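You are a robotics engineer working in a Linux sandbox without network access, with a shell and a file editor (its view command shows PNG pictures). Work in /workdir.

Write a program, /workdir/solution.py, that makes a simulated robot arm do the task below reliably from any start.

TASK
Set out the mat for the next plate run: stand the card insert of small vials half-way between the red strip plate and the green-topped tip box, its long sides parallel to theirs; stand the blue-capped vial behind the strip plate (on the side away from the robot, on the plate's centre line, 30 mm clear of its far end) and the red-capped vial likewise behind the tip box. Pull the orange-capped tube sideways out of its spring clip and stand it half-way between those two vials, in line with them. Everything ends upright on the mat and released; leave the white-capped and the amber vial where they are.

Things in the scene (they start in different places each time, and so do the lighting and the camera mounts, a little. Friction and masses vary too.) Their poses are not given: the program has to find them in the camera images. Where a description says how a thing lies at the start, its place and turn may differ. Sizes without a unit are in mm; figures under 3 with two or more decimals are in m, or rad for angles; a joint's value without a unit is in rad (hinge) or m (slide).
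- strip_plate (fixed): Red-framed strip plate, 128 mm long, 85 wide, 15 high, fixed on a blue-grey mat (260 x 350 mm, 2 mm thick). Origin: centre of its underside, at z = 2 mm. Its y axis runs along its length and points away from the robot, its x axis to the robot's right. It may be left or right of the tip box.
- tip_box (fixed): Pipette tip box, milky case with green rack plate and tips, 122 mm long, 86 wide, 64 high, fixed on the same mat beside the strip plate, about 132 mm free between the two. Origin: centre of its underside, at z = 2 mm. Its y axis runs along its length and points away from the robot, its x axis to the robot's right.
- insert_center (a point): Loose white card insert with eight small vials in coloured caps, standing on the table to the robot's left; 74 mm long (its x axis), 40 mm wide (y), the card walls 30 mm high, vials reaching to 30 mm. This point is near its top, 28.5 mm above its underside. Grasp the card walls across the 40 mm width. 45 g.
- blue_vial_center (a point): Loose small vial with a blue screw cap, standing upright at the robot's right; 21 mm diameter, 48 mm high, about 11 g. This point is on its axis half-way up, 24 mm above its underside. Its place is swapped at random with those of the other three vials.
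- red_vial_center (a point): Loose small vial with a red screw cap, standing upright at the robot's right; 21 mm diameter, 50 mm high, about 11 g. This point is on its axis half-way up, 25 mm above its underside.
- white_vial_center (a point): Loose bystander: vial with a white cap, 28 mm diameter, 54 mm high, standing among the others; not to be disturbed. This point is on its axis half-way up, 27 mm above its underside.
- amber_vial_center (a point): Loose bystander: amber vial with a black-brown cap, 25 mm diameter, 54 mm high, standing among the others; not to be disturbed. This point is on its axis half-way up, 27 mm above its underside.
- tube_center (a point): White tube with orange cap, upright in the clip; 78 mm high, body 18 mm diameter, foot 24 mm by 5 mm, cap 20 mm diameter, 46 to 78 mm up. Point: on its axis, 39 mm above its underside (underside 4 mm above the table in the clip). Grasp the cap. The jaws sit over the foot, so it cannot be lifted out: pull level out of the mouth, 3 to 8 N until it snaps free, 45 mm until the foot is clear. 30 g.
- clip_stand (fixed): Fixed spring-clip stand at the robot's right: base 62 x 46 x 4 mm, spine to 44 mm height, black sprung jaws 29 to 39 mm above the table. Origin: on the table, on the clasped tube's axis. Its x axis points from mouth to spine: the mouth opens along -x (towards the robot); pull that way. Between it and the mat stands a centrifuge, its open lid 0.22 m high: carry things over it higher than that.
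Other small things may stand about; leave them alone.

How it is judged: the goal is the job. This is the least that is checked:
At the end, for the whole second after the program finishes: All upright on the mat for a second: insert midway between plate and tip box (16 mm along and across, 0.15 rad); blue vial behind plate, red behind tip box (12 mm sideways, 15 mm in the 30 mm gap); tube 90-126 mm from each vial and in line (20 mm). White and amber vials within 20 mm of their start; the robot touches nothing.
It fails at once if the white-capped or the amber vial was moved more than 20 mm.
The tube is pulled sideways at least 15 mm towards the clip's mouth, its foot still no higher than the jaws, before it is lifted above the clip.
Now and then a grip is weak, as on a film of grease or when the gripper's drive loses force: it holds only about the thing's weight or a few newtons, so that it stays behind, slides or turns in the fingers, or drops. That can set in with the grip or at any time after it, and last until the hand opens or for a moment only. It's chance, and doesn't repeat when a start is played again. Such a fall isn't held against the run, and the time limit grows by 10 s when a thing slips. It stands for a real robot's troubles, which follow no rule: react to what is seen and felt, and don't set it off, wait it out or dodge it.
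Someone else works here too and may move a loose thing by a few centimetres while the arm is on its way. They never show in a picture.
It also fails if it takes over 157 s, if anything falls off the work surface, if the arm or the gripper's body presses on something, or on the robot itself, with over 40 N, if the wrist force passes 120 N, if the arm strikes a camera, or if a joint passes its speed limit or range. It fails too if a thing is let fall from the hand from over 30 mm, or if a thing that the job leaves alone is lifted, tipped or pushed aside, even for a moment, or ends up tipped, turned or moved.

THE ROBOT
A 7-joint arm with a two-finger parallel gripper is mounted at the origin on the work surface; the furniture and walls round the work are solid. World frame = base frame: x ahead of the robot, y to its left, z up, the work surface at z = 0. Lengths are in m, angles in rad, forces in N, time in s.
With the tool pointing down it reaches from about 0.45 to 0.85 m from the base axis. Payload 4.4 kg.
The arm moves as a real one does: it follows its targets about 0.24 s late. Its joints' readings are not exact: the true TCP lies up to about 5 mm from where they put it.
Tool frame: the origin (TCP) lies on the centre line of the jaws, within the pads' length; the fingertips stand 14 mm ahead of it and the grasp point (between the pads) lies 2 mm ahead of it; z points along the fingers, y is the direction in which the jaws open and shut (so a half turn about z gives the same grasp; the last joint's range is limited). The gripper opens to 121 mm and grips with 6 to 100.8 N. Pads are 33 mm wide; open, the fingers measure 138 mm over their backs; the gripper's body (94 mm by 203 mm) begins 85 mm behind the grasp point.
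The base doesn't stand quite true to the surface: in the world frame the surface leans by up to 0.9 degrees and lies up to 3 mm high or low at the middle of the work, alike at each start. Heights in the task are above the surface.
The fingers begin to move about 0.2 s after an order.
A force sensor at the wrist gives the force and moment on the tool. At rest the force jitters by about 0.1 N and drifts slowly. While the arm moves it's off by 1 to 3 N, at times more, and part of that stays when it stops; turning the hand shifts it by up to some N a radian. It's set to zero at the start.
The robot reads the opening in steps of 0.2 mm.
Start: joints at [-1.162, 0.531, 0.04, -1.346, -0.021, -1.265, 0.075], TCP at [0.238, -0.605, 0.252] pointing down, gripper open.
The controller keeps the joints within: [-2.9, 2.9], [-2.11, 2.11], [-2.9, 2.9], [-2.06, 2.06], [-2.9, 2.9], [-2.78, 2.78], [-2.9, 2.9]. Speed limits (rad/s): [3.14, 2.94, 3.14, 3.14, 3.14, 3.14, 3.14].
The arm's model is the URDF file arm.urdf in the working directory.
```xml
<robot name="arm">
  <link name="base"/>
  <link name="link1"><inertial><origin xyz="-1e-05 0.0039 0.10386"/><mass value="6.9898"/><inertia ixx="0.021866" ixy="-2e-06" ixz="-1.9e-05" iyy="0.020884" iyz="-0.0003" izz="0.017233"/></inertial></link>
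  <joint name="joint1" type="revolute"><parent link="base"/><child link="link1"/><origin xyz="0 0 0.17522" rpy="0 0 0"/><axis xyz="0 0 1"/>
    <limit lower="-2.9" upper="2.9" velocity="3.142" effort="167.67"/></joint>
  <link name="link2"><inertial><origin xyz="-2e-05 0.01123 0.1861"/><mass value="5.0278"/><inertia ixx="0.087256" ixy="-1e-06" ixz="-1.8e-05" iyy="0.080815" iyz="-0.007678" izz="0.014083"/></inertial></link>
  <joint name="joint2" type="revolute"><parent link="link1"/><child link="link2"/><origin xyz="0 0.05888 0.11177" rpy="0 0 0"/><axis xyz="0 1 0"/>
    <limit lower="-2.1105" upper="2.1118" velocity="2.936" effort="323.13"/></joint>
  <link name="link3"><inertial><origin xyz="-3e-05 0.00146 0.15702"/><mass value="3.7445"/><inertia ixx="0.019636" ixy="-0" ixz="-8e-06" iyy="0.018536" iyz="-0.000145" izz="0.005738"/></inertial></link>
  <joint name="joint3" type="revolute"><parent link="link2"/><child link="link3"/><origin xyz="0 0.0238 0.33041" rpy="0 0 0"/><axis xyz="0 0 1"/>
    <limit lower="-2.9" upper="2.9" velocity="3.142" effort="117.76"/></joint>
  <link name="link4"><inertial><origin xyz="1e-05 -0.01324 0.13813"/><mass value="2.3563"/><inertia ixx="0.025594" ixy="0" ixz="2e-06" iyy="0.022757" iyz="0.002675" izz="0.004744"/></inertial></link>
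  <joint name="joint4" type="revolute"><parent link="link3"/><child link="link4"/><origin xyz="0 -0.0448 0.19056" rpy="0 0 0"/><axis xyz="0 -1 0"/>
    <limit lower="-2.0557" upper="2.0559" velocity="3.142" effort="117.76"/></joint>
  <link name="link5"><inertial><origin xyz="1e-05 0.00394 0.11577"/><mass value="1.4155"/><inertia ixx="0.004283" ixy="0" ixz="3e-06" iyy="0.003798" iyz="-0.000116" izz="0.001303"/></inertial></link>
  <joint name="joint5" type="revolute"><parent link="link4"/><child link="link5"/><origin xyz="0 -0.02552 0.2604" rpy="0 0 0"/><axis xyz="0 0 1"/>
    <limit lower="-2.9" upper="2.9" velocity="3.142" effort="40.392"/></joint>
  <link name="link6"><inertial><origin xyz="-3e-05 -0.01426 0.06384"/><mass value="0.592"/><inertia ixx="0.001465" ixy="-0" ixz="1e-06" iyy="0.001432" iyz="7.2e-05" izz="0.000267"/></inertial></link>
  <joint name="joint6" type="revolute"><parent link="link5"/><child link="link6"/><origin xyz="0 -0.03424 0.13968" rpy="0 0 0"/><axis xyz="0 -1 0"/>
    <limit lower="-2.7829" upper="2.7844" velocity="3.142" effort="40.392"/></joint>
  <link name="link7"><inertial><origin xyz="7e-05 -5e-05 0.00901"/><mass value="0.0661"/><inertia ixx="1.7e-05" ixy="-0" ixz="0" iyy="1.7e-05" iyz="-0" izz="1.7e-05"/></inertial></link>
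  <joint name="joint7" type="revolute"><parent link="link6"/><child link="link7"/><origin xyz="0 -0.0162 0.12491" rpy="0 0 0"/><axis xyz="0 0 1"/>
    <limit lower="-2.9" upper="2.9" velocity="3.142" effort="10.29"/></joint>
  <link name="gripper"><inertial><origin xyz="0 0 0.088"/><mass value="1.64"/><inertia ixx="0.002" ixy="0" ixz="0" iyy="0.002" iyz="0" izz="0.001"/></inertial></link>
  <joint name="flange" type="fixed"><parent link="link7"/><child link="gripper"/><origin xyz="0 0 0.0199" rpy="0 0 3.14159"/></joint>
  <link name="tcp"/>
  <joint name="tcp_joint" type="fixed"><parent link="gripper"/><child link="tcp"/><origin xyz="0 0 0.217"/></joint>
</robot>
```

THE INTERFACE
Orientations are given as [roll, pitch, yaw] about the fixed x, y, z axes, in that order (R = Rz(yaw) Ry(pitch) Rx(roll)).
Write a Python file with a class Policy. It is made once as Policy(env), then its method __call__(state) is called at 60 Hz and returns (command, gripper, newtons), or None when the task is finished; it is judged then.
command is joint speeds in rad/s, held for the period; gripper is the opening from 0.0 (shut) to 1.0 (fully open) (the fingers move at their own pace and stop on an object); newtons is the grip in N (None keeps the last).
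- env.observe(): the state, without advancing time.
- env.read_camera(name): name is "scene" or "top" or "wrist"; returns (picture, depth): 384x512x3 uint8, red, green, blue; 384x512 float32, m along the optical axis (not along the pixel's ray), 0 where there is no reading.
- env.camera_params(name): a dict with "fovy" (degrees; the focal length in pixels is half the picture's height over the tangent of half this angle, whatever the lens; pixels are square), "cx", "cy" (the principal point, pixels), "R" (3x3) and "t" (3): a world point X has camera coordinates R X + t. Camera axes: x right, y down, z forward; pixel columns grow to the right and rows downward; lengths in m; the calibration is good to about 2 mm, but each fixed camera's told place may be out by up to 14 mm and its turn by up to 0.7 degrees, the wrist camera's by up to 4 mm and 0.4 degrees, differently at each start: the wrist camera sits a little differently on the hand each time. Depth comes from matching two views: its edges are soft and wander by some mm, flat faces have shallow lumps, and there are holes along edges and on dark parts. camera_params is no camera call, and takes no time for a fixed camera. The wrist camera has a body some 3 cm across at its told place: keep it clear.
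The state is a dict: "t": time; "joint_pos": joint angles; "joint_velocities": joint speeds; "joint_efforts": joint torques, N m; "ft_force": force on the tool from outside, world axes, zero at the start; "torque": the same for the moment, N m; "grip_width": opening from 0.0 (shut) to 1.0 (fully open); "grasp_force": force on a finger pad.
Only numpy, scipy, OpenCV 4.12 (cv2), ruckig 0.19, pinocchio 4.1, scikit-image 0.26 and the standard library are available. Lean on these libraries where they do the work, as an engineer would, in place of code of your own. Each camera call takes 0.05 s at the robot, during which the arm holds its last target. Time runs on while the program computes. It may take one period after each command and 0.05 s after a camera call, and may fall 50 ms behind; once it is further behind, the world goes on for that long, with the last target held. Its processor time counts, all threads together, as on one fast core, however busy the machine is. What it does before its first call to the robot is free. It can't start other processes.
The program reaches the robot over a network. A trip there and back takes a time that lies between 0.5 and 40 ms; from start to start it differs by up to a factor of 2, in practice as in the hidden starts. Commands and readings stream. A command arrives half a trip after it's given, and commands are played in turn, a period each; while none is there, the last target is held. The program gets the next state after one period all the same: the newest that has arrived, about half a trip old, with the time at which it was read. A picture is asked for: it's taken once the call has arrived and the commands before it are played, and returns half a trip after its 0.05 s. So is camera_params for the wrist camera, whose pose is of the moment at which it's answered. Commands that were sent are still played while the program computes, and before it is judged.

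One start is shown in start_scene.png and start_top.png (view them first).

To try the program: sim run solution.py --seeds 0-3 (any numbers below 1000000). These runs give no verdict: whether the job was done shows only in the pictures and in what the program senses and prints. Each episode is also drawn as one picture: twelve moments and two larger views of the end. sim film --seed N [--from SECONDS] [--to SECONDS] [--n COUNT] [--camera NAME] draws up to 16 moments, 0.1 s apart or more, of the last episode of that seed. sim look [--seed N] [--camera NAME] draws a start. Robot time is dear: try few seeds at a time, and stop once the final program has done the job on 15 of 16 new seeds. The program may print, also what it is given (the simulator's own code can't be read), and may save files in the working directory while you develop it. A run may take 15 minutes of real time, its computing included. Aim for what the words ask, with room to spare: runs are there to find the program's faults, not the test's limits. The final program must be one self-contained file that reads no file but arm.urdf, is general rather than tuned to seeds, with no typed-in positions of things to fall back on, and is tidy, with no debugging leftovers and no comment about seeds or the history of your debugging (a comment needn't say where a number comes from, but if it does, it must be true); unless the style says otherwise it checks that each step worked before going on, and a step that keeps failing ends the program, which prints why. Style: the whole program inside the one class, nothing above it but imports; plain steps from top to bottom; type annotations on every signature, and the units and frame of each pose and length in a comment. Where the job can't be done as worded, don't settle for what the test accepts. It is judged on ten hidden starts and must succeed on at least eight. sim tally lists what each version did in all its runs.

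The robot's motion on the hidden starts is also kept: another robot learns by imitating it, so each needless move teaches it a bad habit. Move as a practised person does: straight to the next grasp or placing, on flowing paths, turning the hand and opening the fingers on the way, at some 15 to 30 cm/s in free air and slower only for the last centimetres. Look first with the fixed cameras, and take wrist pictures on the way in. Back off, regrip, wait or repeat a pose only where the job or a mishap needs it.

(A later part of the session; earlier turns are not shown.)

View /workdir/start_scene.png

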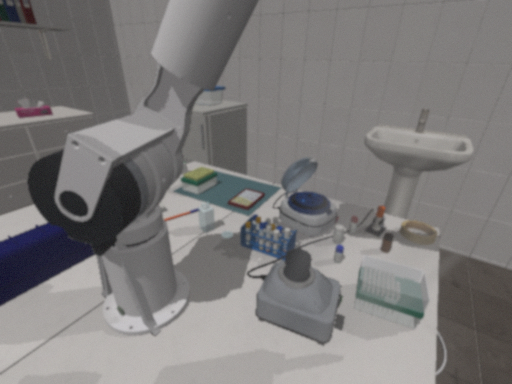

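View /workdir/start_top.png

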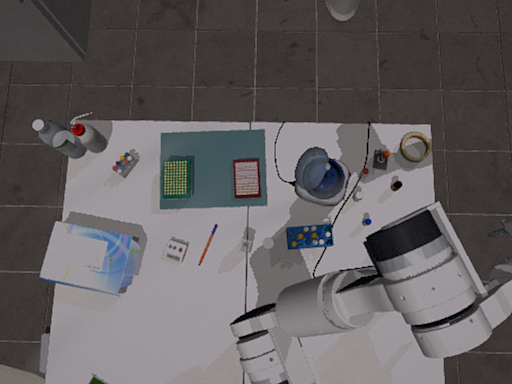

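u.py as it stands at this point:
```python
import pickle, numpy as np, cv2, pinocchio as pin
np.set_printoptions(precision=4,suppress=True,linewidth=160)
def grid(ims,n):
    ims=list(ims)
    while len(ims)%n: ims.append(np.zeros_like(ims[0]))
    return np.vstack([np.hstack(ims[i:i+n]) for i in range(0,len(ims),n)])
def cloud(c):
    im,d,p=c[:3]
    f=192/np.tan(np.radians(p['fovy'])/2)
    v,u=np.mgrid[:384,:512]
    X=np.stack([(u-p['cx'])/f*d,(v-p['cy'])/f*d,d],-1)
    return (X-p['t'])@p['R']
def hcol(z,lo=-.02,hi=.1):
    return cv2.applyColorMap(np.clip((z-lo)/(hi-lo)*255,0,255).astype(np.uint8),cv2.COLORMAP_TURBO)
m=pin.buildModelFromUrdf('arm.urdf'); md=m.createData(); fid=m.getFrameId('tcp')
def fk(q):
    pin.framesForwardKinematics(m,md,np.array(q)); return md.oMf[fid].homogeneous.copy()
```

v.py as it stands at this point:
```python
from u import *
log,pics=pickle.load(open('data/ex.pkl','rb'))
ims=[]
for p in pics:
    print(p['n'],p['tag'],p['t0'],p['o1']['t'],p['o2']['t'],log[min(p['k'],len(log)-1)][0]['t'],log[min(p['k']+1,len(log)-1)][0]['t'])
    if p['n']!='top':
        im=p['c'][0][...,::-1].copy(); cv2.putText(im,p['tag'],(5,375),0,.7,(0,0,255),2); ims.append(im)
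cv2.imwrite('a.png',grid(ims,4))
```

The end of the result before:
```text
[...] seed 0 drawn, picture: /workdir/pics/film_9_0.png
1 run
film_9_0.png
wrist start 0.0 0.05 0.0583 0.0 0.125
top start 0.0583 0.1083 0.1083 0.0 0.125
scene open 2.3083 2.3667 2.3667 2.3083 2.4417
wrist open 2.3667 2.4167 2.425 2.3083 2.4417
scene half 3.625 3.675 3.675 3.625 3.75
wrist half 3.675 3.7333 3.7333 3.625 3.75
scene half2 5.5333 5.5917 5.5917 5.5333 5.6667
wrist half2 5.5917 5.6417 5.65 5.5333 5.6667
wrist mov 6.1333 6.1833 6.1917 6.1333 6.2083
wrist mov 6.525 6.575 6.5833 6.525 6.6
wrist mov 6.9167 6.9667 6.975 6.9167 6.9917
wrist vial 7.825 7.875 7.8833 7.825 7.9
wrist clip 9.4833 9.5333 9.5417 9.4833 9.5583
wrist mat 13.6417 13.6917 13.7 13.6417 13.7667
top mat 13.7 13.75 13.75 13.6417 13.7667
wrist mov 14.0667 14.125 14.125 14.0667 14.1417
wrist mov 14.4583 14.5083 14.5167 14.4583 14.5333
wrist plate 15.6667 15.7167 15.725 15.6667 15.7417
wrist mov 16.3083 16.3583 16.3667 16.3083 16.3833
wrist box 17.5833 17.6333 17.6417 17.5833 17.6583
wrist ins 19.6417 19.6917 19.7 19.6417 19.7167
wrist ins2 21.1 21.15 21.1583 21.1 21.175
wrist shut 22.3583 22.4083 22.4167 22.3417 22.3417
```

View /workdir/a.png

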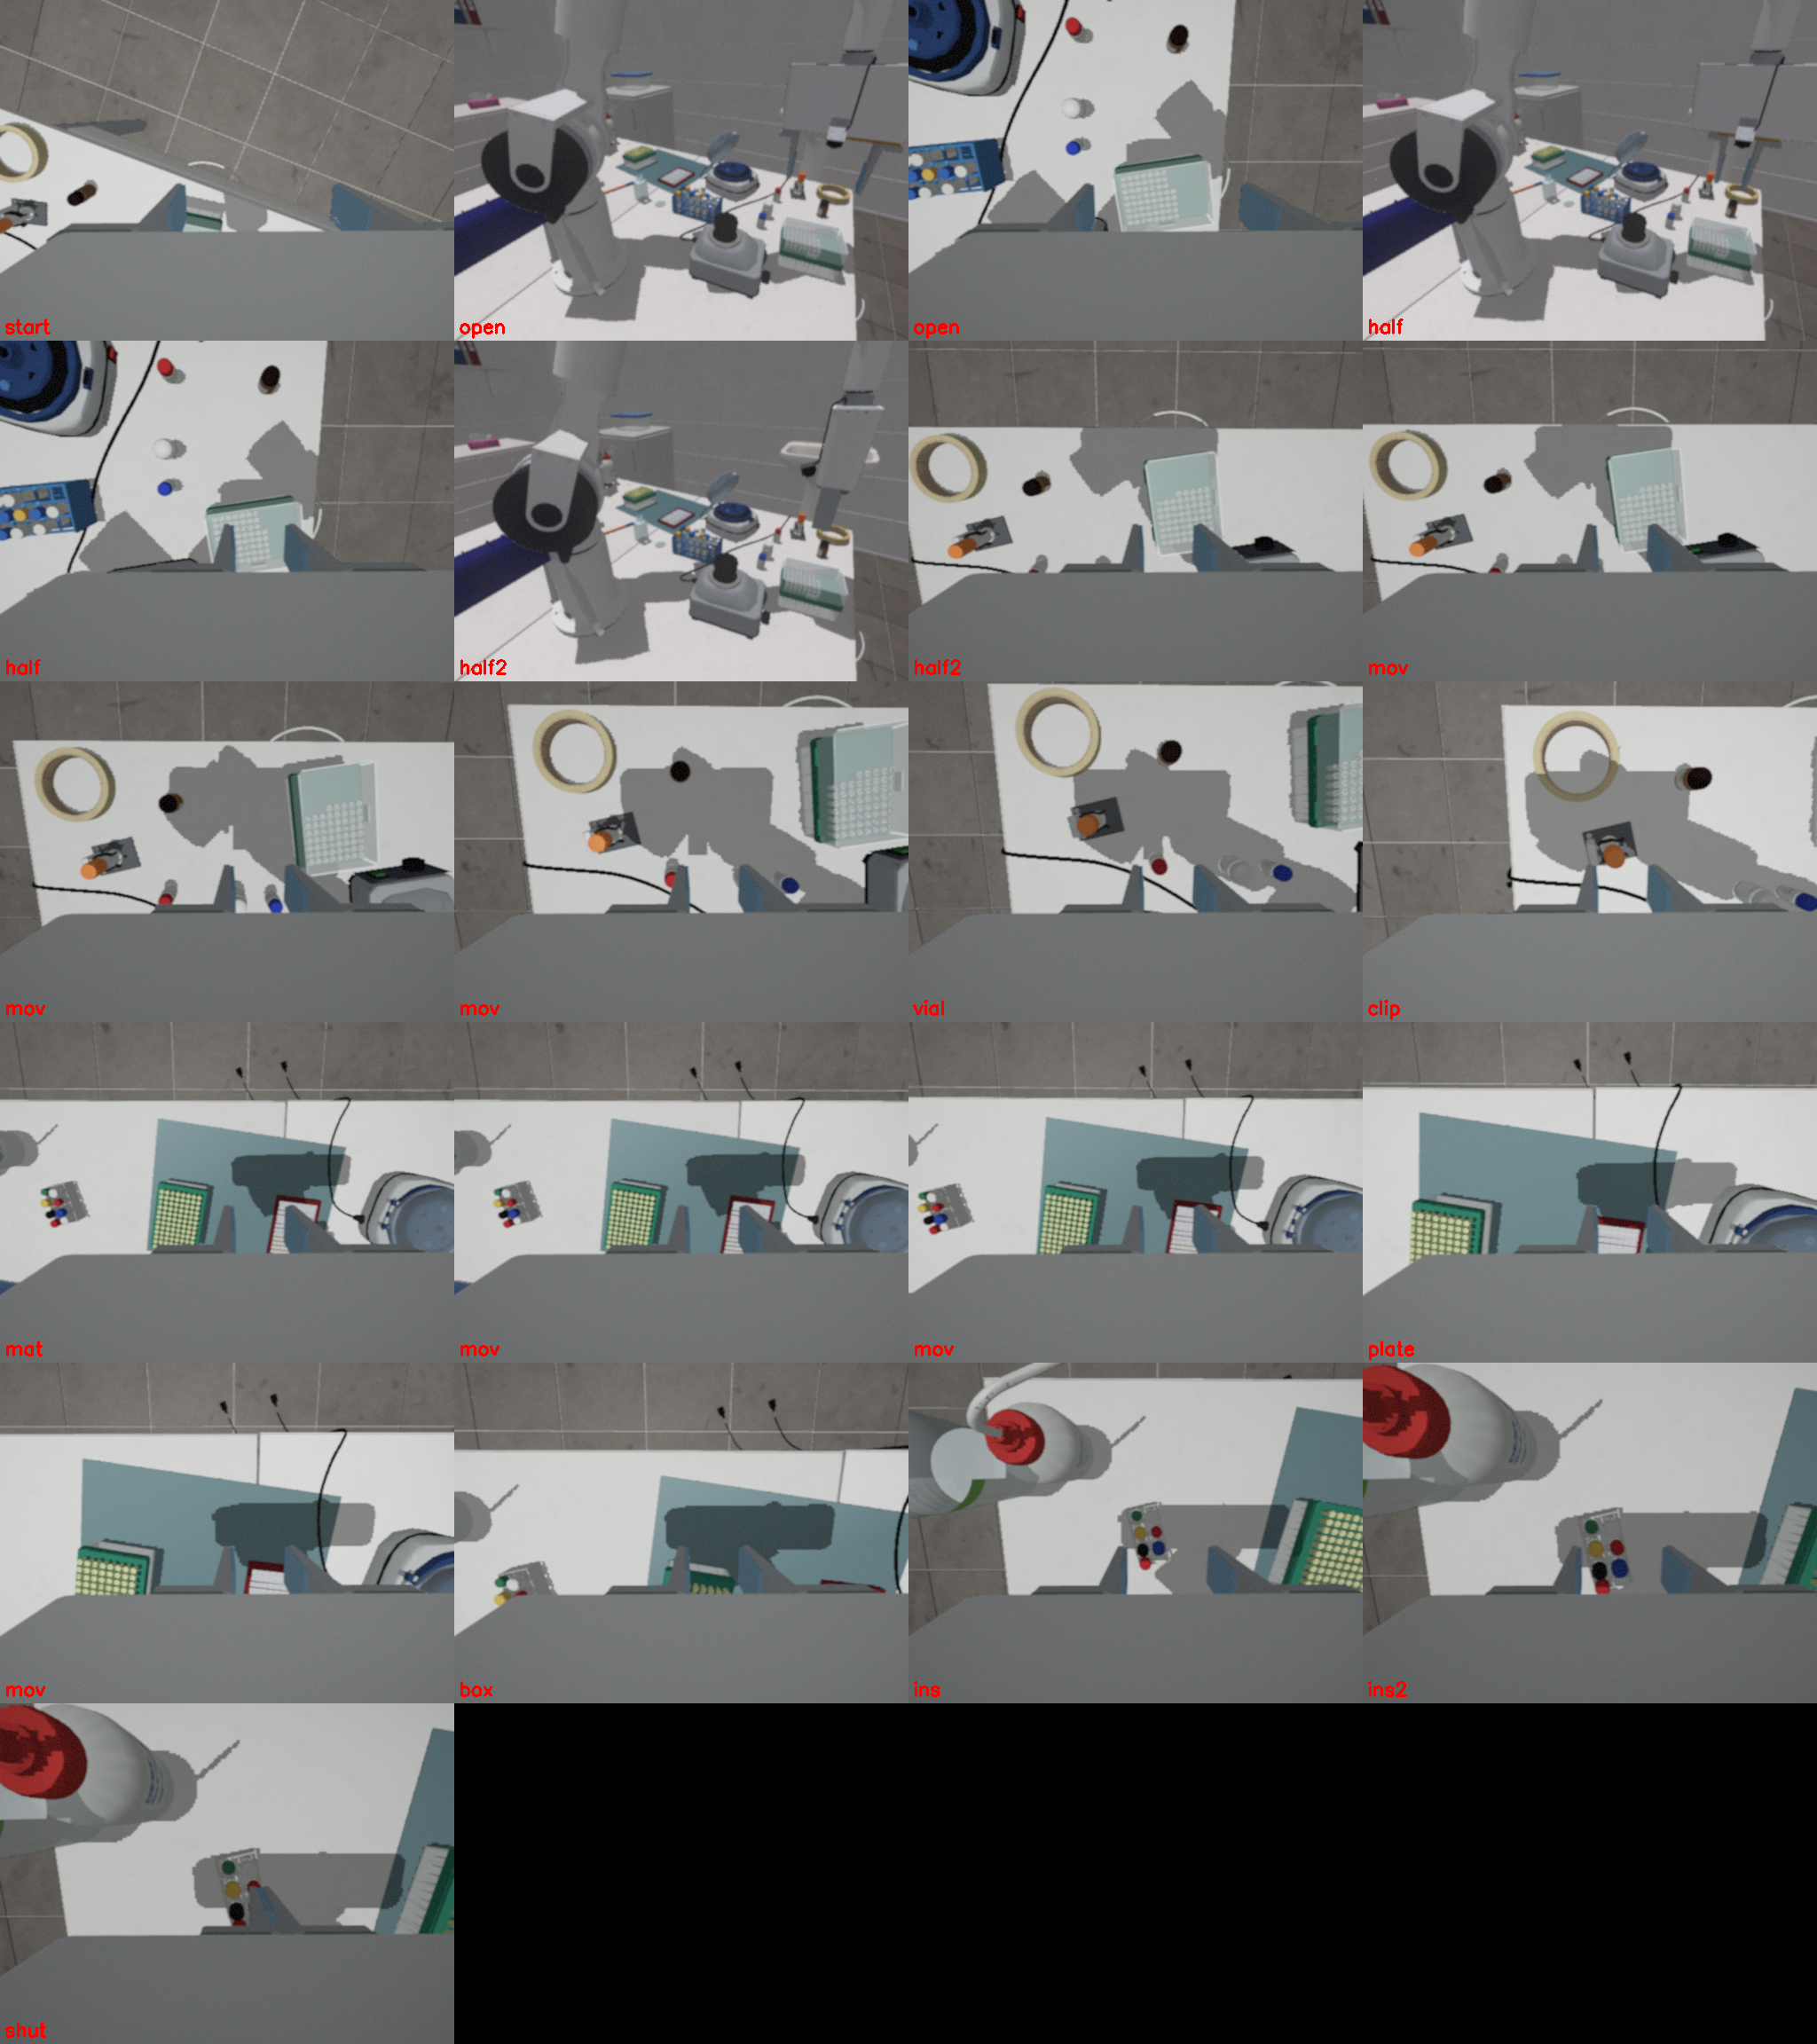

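```bash
cd /workdir; cat > v.py <<'E'
from u import *
log,pics=pickle.load(open('data/ex.pkl','rb'))
t=np.array([l[0]['t'] for l in log]); q=np.array([l[0]['joint_pos'] for l in log]); qc=np.array([l[1] for l in log])
P=np.array([fk(x)[:3,3] for x in q]); Pc=np.array([fk(x)[:3,3] for x in qc]); F=np.array([l[0]['ft_force'] for l in log])
for i in list(range(0,140,5))+list(range(340,460,3)): print(i,round(t[i],3),Pc[i],P[i],F[i].round(2), round(np.linalg.norm(P[i+1]-P[i-1])/(t[i+1]-t[i-1]+1e-9),3))
print('static err')
for p in pics:
    k=p['k']-1; print(p['tag'],(P[k]-Pc[k])*1000,F[k].round(2),log[k][0]['grip_width'])
print([ (round(l[0]['t'],2),round(l[0]['grip_width'],3)) for l in log[130:200:3]])
print('noise',q[170:200].std(0))
X=np.array([[-0.001,-0.9768,-0.2142,0.0701],[1.,-0.0009,-0.0005,-0.0233],[0.0003,-0.2142,0.9768,-0.1974],[0,0,0,1]])
for p in pics:
    if p['tag']=='mov':
        c=p['c'][2]; cp=-c['R'].T@c['t']
        print(p['t0'],p['o1']['t'],p['o2']['t'],cp,(fk(p['o1']['joint_pos'])@X)[:3,3],(fk(p['o2']['joint_pos'])@X)[:3,3])
ims=[]
for p in pics:
    if p['n']=='scene': ims.append(cv2.resize(p['c'][0][20:240,350:,::-1],None,fx=4,fy=4,interpolation=cv2.INTER_CUBIC))
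cv2.imwrite('a.png',grid(ims,3))
ims=[]
for p in pics:
  if p['tag'] in('open','half','half2') and p['n']!='top':
    T=fk(p['o1']['joint_pos']); W=cloud(p['c'])[p['c'][1]>0]; col=p['c'][0][p['c'][1]>0]; L=(W-T[:3,3])@T[:3,:3]
    k=(abs(L[:,0])<.15)&(abs(L[:,1])<.15)&(L[:,2]<.03)&(L[:,2]>-.27)
    for a in (0,1):
        im=np.full((600,600,3),255,np.uint8)
        for g in range(0,600,20): im[g]=220 if g%100 else 150; im[:,g]=220 if g%100 else 150
        for x,c in zip(L[k],col[k]): cv2.circle(im,(int(300+x[a]*2000),int(500+x[2]*2000)),1,(0,0,200) if p['n']=='scene' else (200,0,0),-1)
        cv2.putText(im,p['n']+p['tag']+' xy'[a+1],(5,20),0,.7,0); ims.append(im)
cv2.imwrite('b.png',grid(ims,4))
E
python3 v.py
```

View /workdir/a.png

View /workdir/b.png

```text
0 0.0 [ 0.2379 -0.6045  0.2518] [ 0.2379 -0.6045  0.2518] [0. 0. 0.] -0.05
5 0.192 [ 0.2381 -0.6041  0.2517] [ 0.2379 -0.6045  0.2518] [ 0.07  0.04 -0.01] 0.0
10 0.275 [ 0.2387 -0.6022  0.2511] [ 0.2379 -0.6045  0.2518] [-0.08 -0.04 -0.  ] 0.002
15 0.358 [ 0.2401 -0.598   0.2499] [ 0.238  -0.6045  0.2517] [-0.32 -0.34  0.31] 0.006
20 0.442 [ 0.2425 -0.591   0.248 ] [ 0.2382 -0.6033  0.2514] [-0.44 -0.76  0.35] 0.026
25 0.525 [ 0.2458 -0.5811  0.2452] [ 0.2388 -0.6004  0.2506] [-0.43 -0.41 -1.23] 0.049
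30 0.608 [ 0.25   -0.5686  0.2417] [ 0.2402 -0.5953  0.2492] [-1.34 -0.31  0.27] 0.082
35 0.692 [ 0.255  -0.5537  0.2375] [ 0.2428 -0.5878  0.2472] [-1.83  0.06  0.  ] 0.115
40 0.775 [ 0.2606 -0.5371  0.2329] [ 0.2463 -0.5778  0.2444] [-2.5  -0.17  1.2 ] 0.147
45 0.858 [ 0.2665 -0.5195  0.2279] [ 0.2507 -0.5655  0.241 ] [ 0.09 -2.59 -0.09] 0.177
50 0.942 [ 0.2726 -0.5015  0.2229] [ 0.2557 -0.5511  0.237 ] [-1.66 -1.94 -1.18] 0.201
55 1.025 [ 0.2785 -0.484   0.2179] [ 0.2614 -0.5352  0.2327] [ 1.75  1.08 -0.09] 0.216
60 1.108 [ 0.284  -0.4676  0.2134] [ 0.2673 -0.5183  0.2281] [-0.71  0.69 -0.44] 0.225
65 1.192 [ 0.2888 -0.4532  0.2093] [ 0.2733 -0.5012  0.2235] [-0.58 -0.17 -0.36] 0.223
70 1.275 [ 0.2929 -0.4412  0.2059] [ 0.279  -0.4846  0.219 ] [-2.18  0.01 -0.13] 0.211
75 1.358 [ 0.296  -0.4319  0.2033] [ 0.2842 -0.4692  0.2147] [-1.38  2.95 -1.71] 0.192
80 1.442 [ 0.2982 -0.4255  0.2015] [ 0.2887 -0.4555  0.211 ] [-1.05 -1.38 -0.57] 0.165
85 1.525 [ 0.2994 -0.4218  0.2005] [ 0.2925 -0.4441  0.2078] [-2.22  0.97  0.26] 0.133
90 1.608 [ 0.2999 -0.4202  0.2001] [ 0.2953 -0.4352  0.2053] [-1.27  1.67  0.38] 0.098
95 1.692 [ 0.3  -0.42  0.2 ] [ 0.2974 -0.4289  0.2036] [-1.77 -0.44 -0.88] 0.07
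100 1.775 [ 0.3  -0.42  0.2 ] [ 0.2991 -0.4248  0.2024] [-1.61  0.86 -0.64] 0.039
105 1.858 [ 0.3  -0.42  0.2 ] [ 0.2998 -0.4228  0.2016] [-1.21 -1.05 -0.35] 0.018
110 1.942 [ 0.3  -0.42  0.2 ] [ 0.2999 -0.4218  0.201 ] [-1.04 -0.37 -0.52] 0.01
115 2.025 [ 0.3  -0.42  0.2 ] [ 0.2999 -0.4213  0.2007] [-1.55 -0.04 -0.59] 0.006
120 2.108 [ 0.3  -0.42  0.2 ] [ 0.3    -0.4209  0.2006] [-1.87 -0.33 -0.57] 0.003
125 2.192 [ 0.3  -0.42  0.2 ] [ 0.3    -0.4208  0.2006] [-1.94 -0.43 -0.78] 0.002
130 2.275 [ 0.3  -0.42  0.2 ] [ 0.3001 -0.4207  0.2006] [-1.91 -0.04 -0.52] 0.001
135 2.475 [ 0.3  -0.42  0.2 ] [ 0.3001 -0.4205  0.2006] [-1.95 -0.44 -0.85] 0.001
340 6.117 [ 0.341  -0.3995  0.1886] [ 0.3099 -0.4161  0.1982] [-0.83 -0.24  0.16] 0.095
343 6.225 [ 0.3513 -0.3943  0.1857] [ 0.3218 -0.4103  0.1952] [-0.65 -1.7   0.28] 0.144
346 6.275 [ 0.3624 -0.3888  0.1827] [ 0.3278 -0.407   0.1933] [-0.69 -0.15  0.11] 0.137
349 6.325 [ 0.374  -0.383   0.1794] [ 0.3335 -0.4037  0.1913] [-1.24 -1.12  1.52] 0.142
352 6.375 [ 0.386  -0.377   0.1761] [ 0.3399 -0.4002  0.1892] [ 0.05 -0.61 -0.45] 0.165
355 6.425 [ 0.398  -0.371   0.1728] [ 0.3477 -0.3963  0.187 ] [-1.91 -0.57 -1.08] 0.194
358 6.475 [ 0.4099 -0.365   0.1695] [ 0.3568 -0.3919  0.1845] [-1.24 -0.35  0.42] 0.219
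361 6.525 [ 0.4214 -0.3593  0.1663] [ 0.3669 -0.3871  0.1818] [-1.31 -2.18 -0.31] 0.245
364 6.633 [ 0.4322 -0.3539  0.1633] [ 0.39   -0.3756  0.1754] [ 1.15  0.21 -0.49] 0.23
367 6.683 [ 0.4422 -0.3489  0.1605] [ 0.3991 -0.3707  0.1726] [ 2.92 -0.16  0.54] 0.202
370 6.733 [ 0.4512 -0.3444  0.158 ] [ 0.4075 -0.3663  0.1702] [-0.24 -0.91  0.29] 0.195
373 6.783 [ 0.459  -0.3405  0.1558] [ 0.4161 -0.3621  0.1679] [-0.52 -1.07 -0.46] 0.201
376 6.833 [ 0.4656 -0.3372  0.154 ] [ 0.425  -0.3577  0.1655] [ 1.09 -1.03  0.54] 0.205
379 6.883 [ 0.4708 -0.3346  0.1525] [ 0.4338 -0.3533  0.1631] [ 1.73 -0.17  1.93] 0.202
382 6.992 [ 0.4748 -0.3326  0.1514] [ 0.4513 -0.3442  0.1581] [ 1.7  -0.    0.15] 0.179
385 7.042 [ 0.4775 -0.3313  0.1507] [ 0.4577 -0.3408  0.1562] [ 1.26 -0.11  0.36] 0.132
388 7.092 [ 0.4791 -0.3305  0.1503] [ 0.4627 -0.3383  0.1548] [0.32 0.95 0.32] 0.103
391 7.142 [ 0.4798 -0.3301  0.1501] [ 0.4668 -0.3364  0.1538] [0.57 0.76 1.1 ] 0.084
394 7.192 [ 0.48 -0.33  0.15] [ 0.4703 -0.3349  0.153 ] [0.87 0.57 0.51] 0.069
397 7.242 [ 0.48 -0.33  0.15] [ 0.473  -0.3337  0.1524] [ 1.29  0.58 -1.07] 0.055
400 7.292 [ 0.48 -0.33  0.15] [ 0.4752 -0.3328  0.1519] [ 0.29 -0.09 -0.58] 0.04
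403 7.342 [ 0.48 -0.33  0.15] [ 0.4767 -0.3321  0.1516] [ 1.28 -0.52 -0.21] 0.028
406 7.392 [ 0.48 -0.33  0.15] [ 0.4777 -0.3317  0.1513] [0.45 0.12 0.55] 0.019
409 7.442 [ 0.48 -0.33  0.15] [ 0.4784 -0.3314  0.1512] [ 0.3   0.12 -0.52] 0.012
412 7.492 [ 0.48 -0.33  0.15] [ 0.4789 -0.3312  0.1511] [ 0.63 -0.02  0.03] 0.009
415 7.542 [ 0.48 -0.33  0.15] [ 0.4792 -0.3311  0.1511] [ 0.91  0.53 -0.15] 0.006
418 7.592 [ 0.48 -0.33  0.15] [ 0.4795 -0.331   0.151 ] [ 0.74  0.06 -0.29] 0.005
421 7.642 [ 0.48 -0.33  0.15] [ 0.4797 -0.3309  0.1509] [ 0.79  0.13 -0.27] 0.004
424 7.692 [ 0.48 -0.33  0.15] [ 0.4798 -0.3308  0.1509] [ 0.9   0.38 -0.12] 0.003
427 7.742 [ 0.48 -0.33  0.15] [ 0.48   -0.3307  0.1508] [ 0.69  0.31 -0.23] 0.003
430 7.792 [ 0.48 -0.33  0.15] [ 0.4801 -0.3306  0.1508] [ 0.87  0.39 -0.4 ] 0.002
433 7.9 [ 0.48 -0.33  0.15] [ 0.4802 -0.3305  0.1507] [ 0.69  0.37 -0.21] 0.002
436 7.95 [ 0.4804 -0.3302  0.1499] [ 0.4802 -0.3305  0.1507] [ 0.85  0.25 -0.21] 0.001
439 8.0 [ 0.4814 -0.3306  0.1496] [ 0.4803 -0.3304  0.1507] [ 0.65  0.2  -0.16] 0.001
442 8.05 [ 0.4834 -0.3314  0.1491] [ 0.4804 -0.3304  0.1507] [ 0.69  0.49 -0.45] 0.004
445 8.1 [ 0.4865 -0.3326  0.1483] [ 0.4808 -0.3305  0.1506] [0.67 0.57 0.22] 0.012
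448 8.15 [ 0.4906 -0.3343  0.1472] [ 0.4816 -0.3307  0.1506] [-0.42 -0.02 -0.07] 0.024
451 8.2 [ 0.4957 -0.3363  0.1458] [ 0.4832 -0.3311  0.1504] [-0.46  0.22  0.22] 0.038
454 8.25 [ 0.5017 -0.3387  0.1442] [ 0.4852 -0.3317  0.15  ] [-0.07 -0.5   0.33] 0.05
457 8.3 [ 0.5082 -0.3413  0.1425] [ 0.4879 -0.3326  0.1494] [ 0.32 -0.08  0.19] 0.067
static err
start [0.4607 0.3137 0.7092] [-1.56 -0.1   0.11] 0.0037648612945838838
start [0.4607 0.3137 0.7092] [-1.56 -0.1   0.11] 0.0037648612945838838
open [ 0.0846 -0.6535  0.5853] [-2.07 -0.03 -0.68] 1.0001981505944517
open [ 0.0846 -0.6535  0.5853] [-2.07 -0.03 -0.68] 1.0001981505944517
half [ 0.2192 -0.4066  0.5881] [-1.89 -0.39 -0.68] 0.35013210039630116
half [ 0.2192 -0.4066  0.5881] [-1.89 -0.39 -0.68] 0.35013210039630116
half2 [ 0.3827 -0.3037  0.6158] [ 0.16 -0.4   0.03] 0.35013210039630116
half2 [ 0.3827 -0.3037  0.6158] [ 0.16 -0.4   0.03] 0.35013210039630116
mov [-31.1473 -16.5604   9.6382] [-0.83 -0.24  0.16] 0.35013210039630116
mov [-54.16   -27.5578  15.3944] [-2.86 -1.23 -0.64] 0.35013210039630116
mov [-35.6142 -17.9676  10.1526] [-0.18 -0.27  2.31] 0.35013210039630116
vial [ 0.0814 -0.6142  0.7752] [ 0.92  0.19 -0.47] 0.35013210039630116
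clip [ 0.1839 -0.3681  0.9831] [ 0.42 -0.29  0.03] 0.35013210039630116
mat [ 0.3953 -0.374   0.7086] [-2.25 -0.71 -0.18] 0.35013210039630116
mat [ 0.3953 -0.374   0.7086] [-2.25 -0.71 -0.18] 0.35013210039630116
mov [ 0.4754 10.6344 14.89  ] [-2.11  0.44  0.61] 0.35013210039630116
mov [ 0.7305 34.2327 43.3042] [-1.67  0.7  -1.36] 0.35013210039630116
plate [0.604  0.3323 0.9553] [-1.26 -1.05 -0.39] 0.35013210039630116
mov [ -7.8803 -62.0961   6.8219] [-1.02 -3.32  0.07] 0.35013210039630116
box [ 0.7166 -0.6836  0.9159] [-2.02 -0.61 -1.15] 0.35013210039630116
ins [ 0.8476 -0.3546  0.8497] [-1.37 -0.1  -0.1 ] 0.549669749009247
ins2 [0.5721 0.4201 1.1858] [-1.78 -0.77 -0.  ] 0.549669749009247
shut [0.4607 0.3137 0.7092] [-1.56 -0.1   0.11] 0.0037648612945838838
[(2.27, 1.0), (2.44, 1.0), (2.49, 1.0), (2.54, 1.0), (2.59, 1.0), (2.64, 0.995), (2.69, 0.954), (2.74, 0.895), (2.79, 0.831), (2.84, 0.763), (2.89, 0.695), (2.94, 0.627), (2.99, 0.56), (3.04, 0.492), (3.09, 0.423), (3.14, 0.375), (3.19, 0.359), (3.24, 0.353), (3.29, 0.351), (3.34, 0.35), (3.39, 0.35), (3.44, 0.35), (3.49, 0.35), (3.54, 0.35)]
noise [0. 0. 0. 0. 0. 0. 0.]
6.1333 6.1833 6.1917 [ 0.3395 -0.4826  0.3942] [ 0.3394 -0.4826  0.3942] [ 0.3404 -0.4821  0.3939]
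6.525 6.575 6.5833 [ 0.4009 -0.4519  0.3763] [ 0.4009 -0.4519  0.3763] [ 0.4027 -0.451   0.3758]
6.9167 6.9667 6.975 [ 0.4711 -0.4163  0.3565] [ 0.471  -0.4163  0.3565] [ 0.4723 -0.4157  0.3561]
14.0667 14.125 14.125 [0.6205 0.17   0.4943] [0.6205 0.1699 0.4943] [0.6205 0.1699 0.4943]
14.4583 14.5083 14.5167 [0.6205 0.1405 0.4536] [0.6205 0.1415 0.455 ] [0.6205 0.1405 0.4536]
16.3083 16.3583 16.3667 [0.6288 0.1225 0.3633] [0.6285 0.1205 0.3635] [0.6288 0.1225 0.3633]
```

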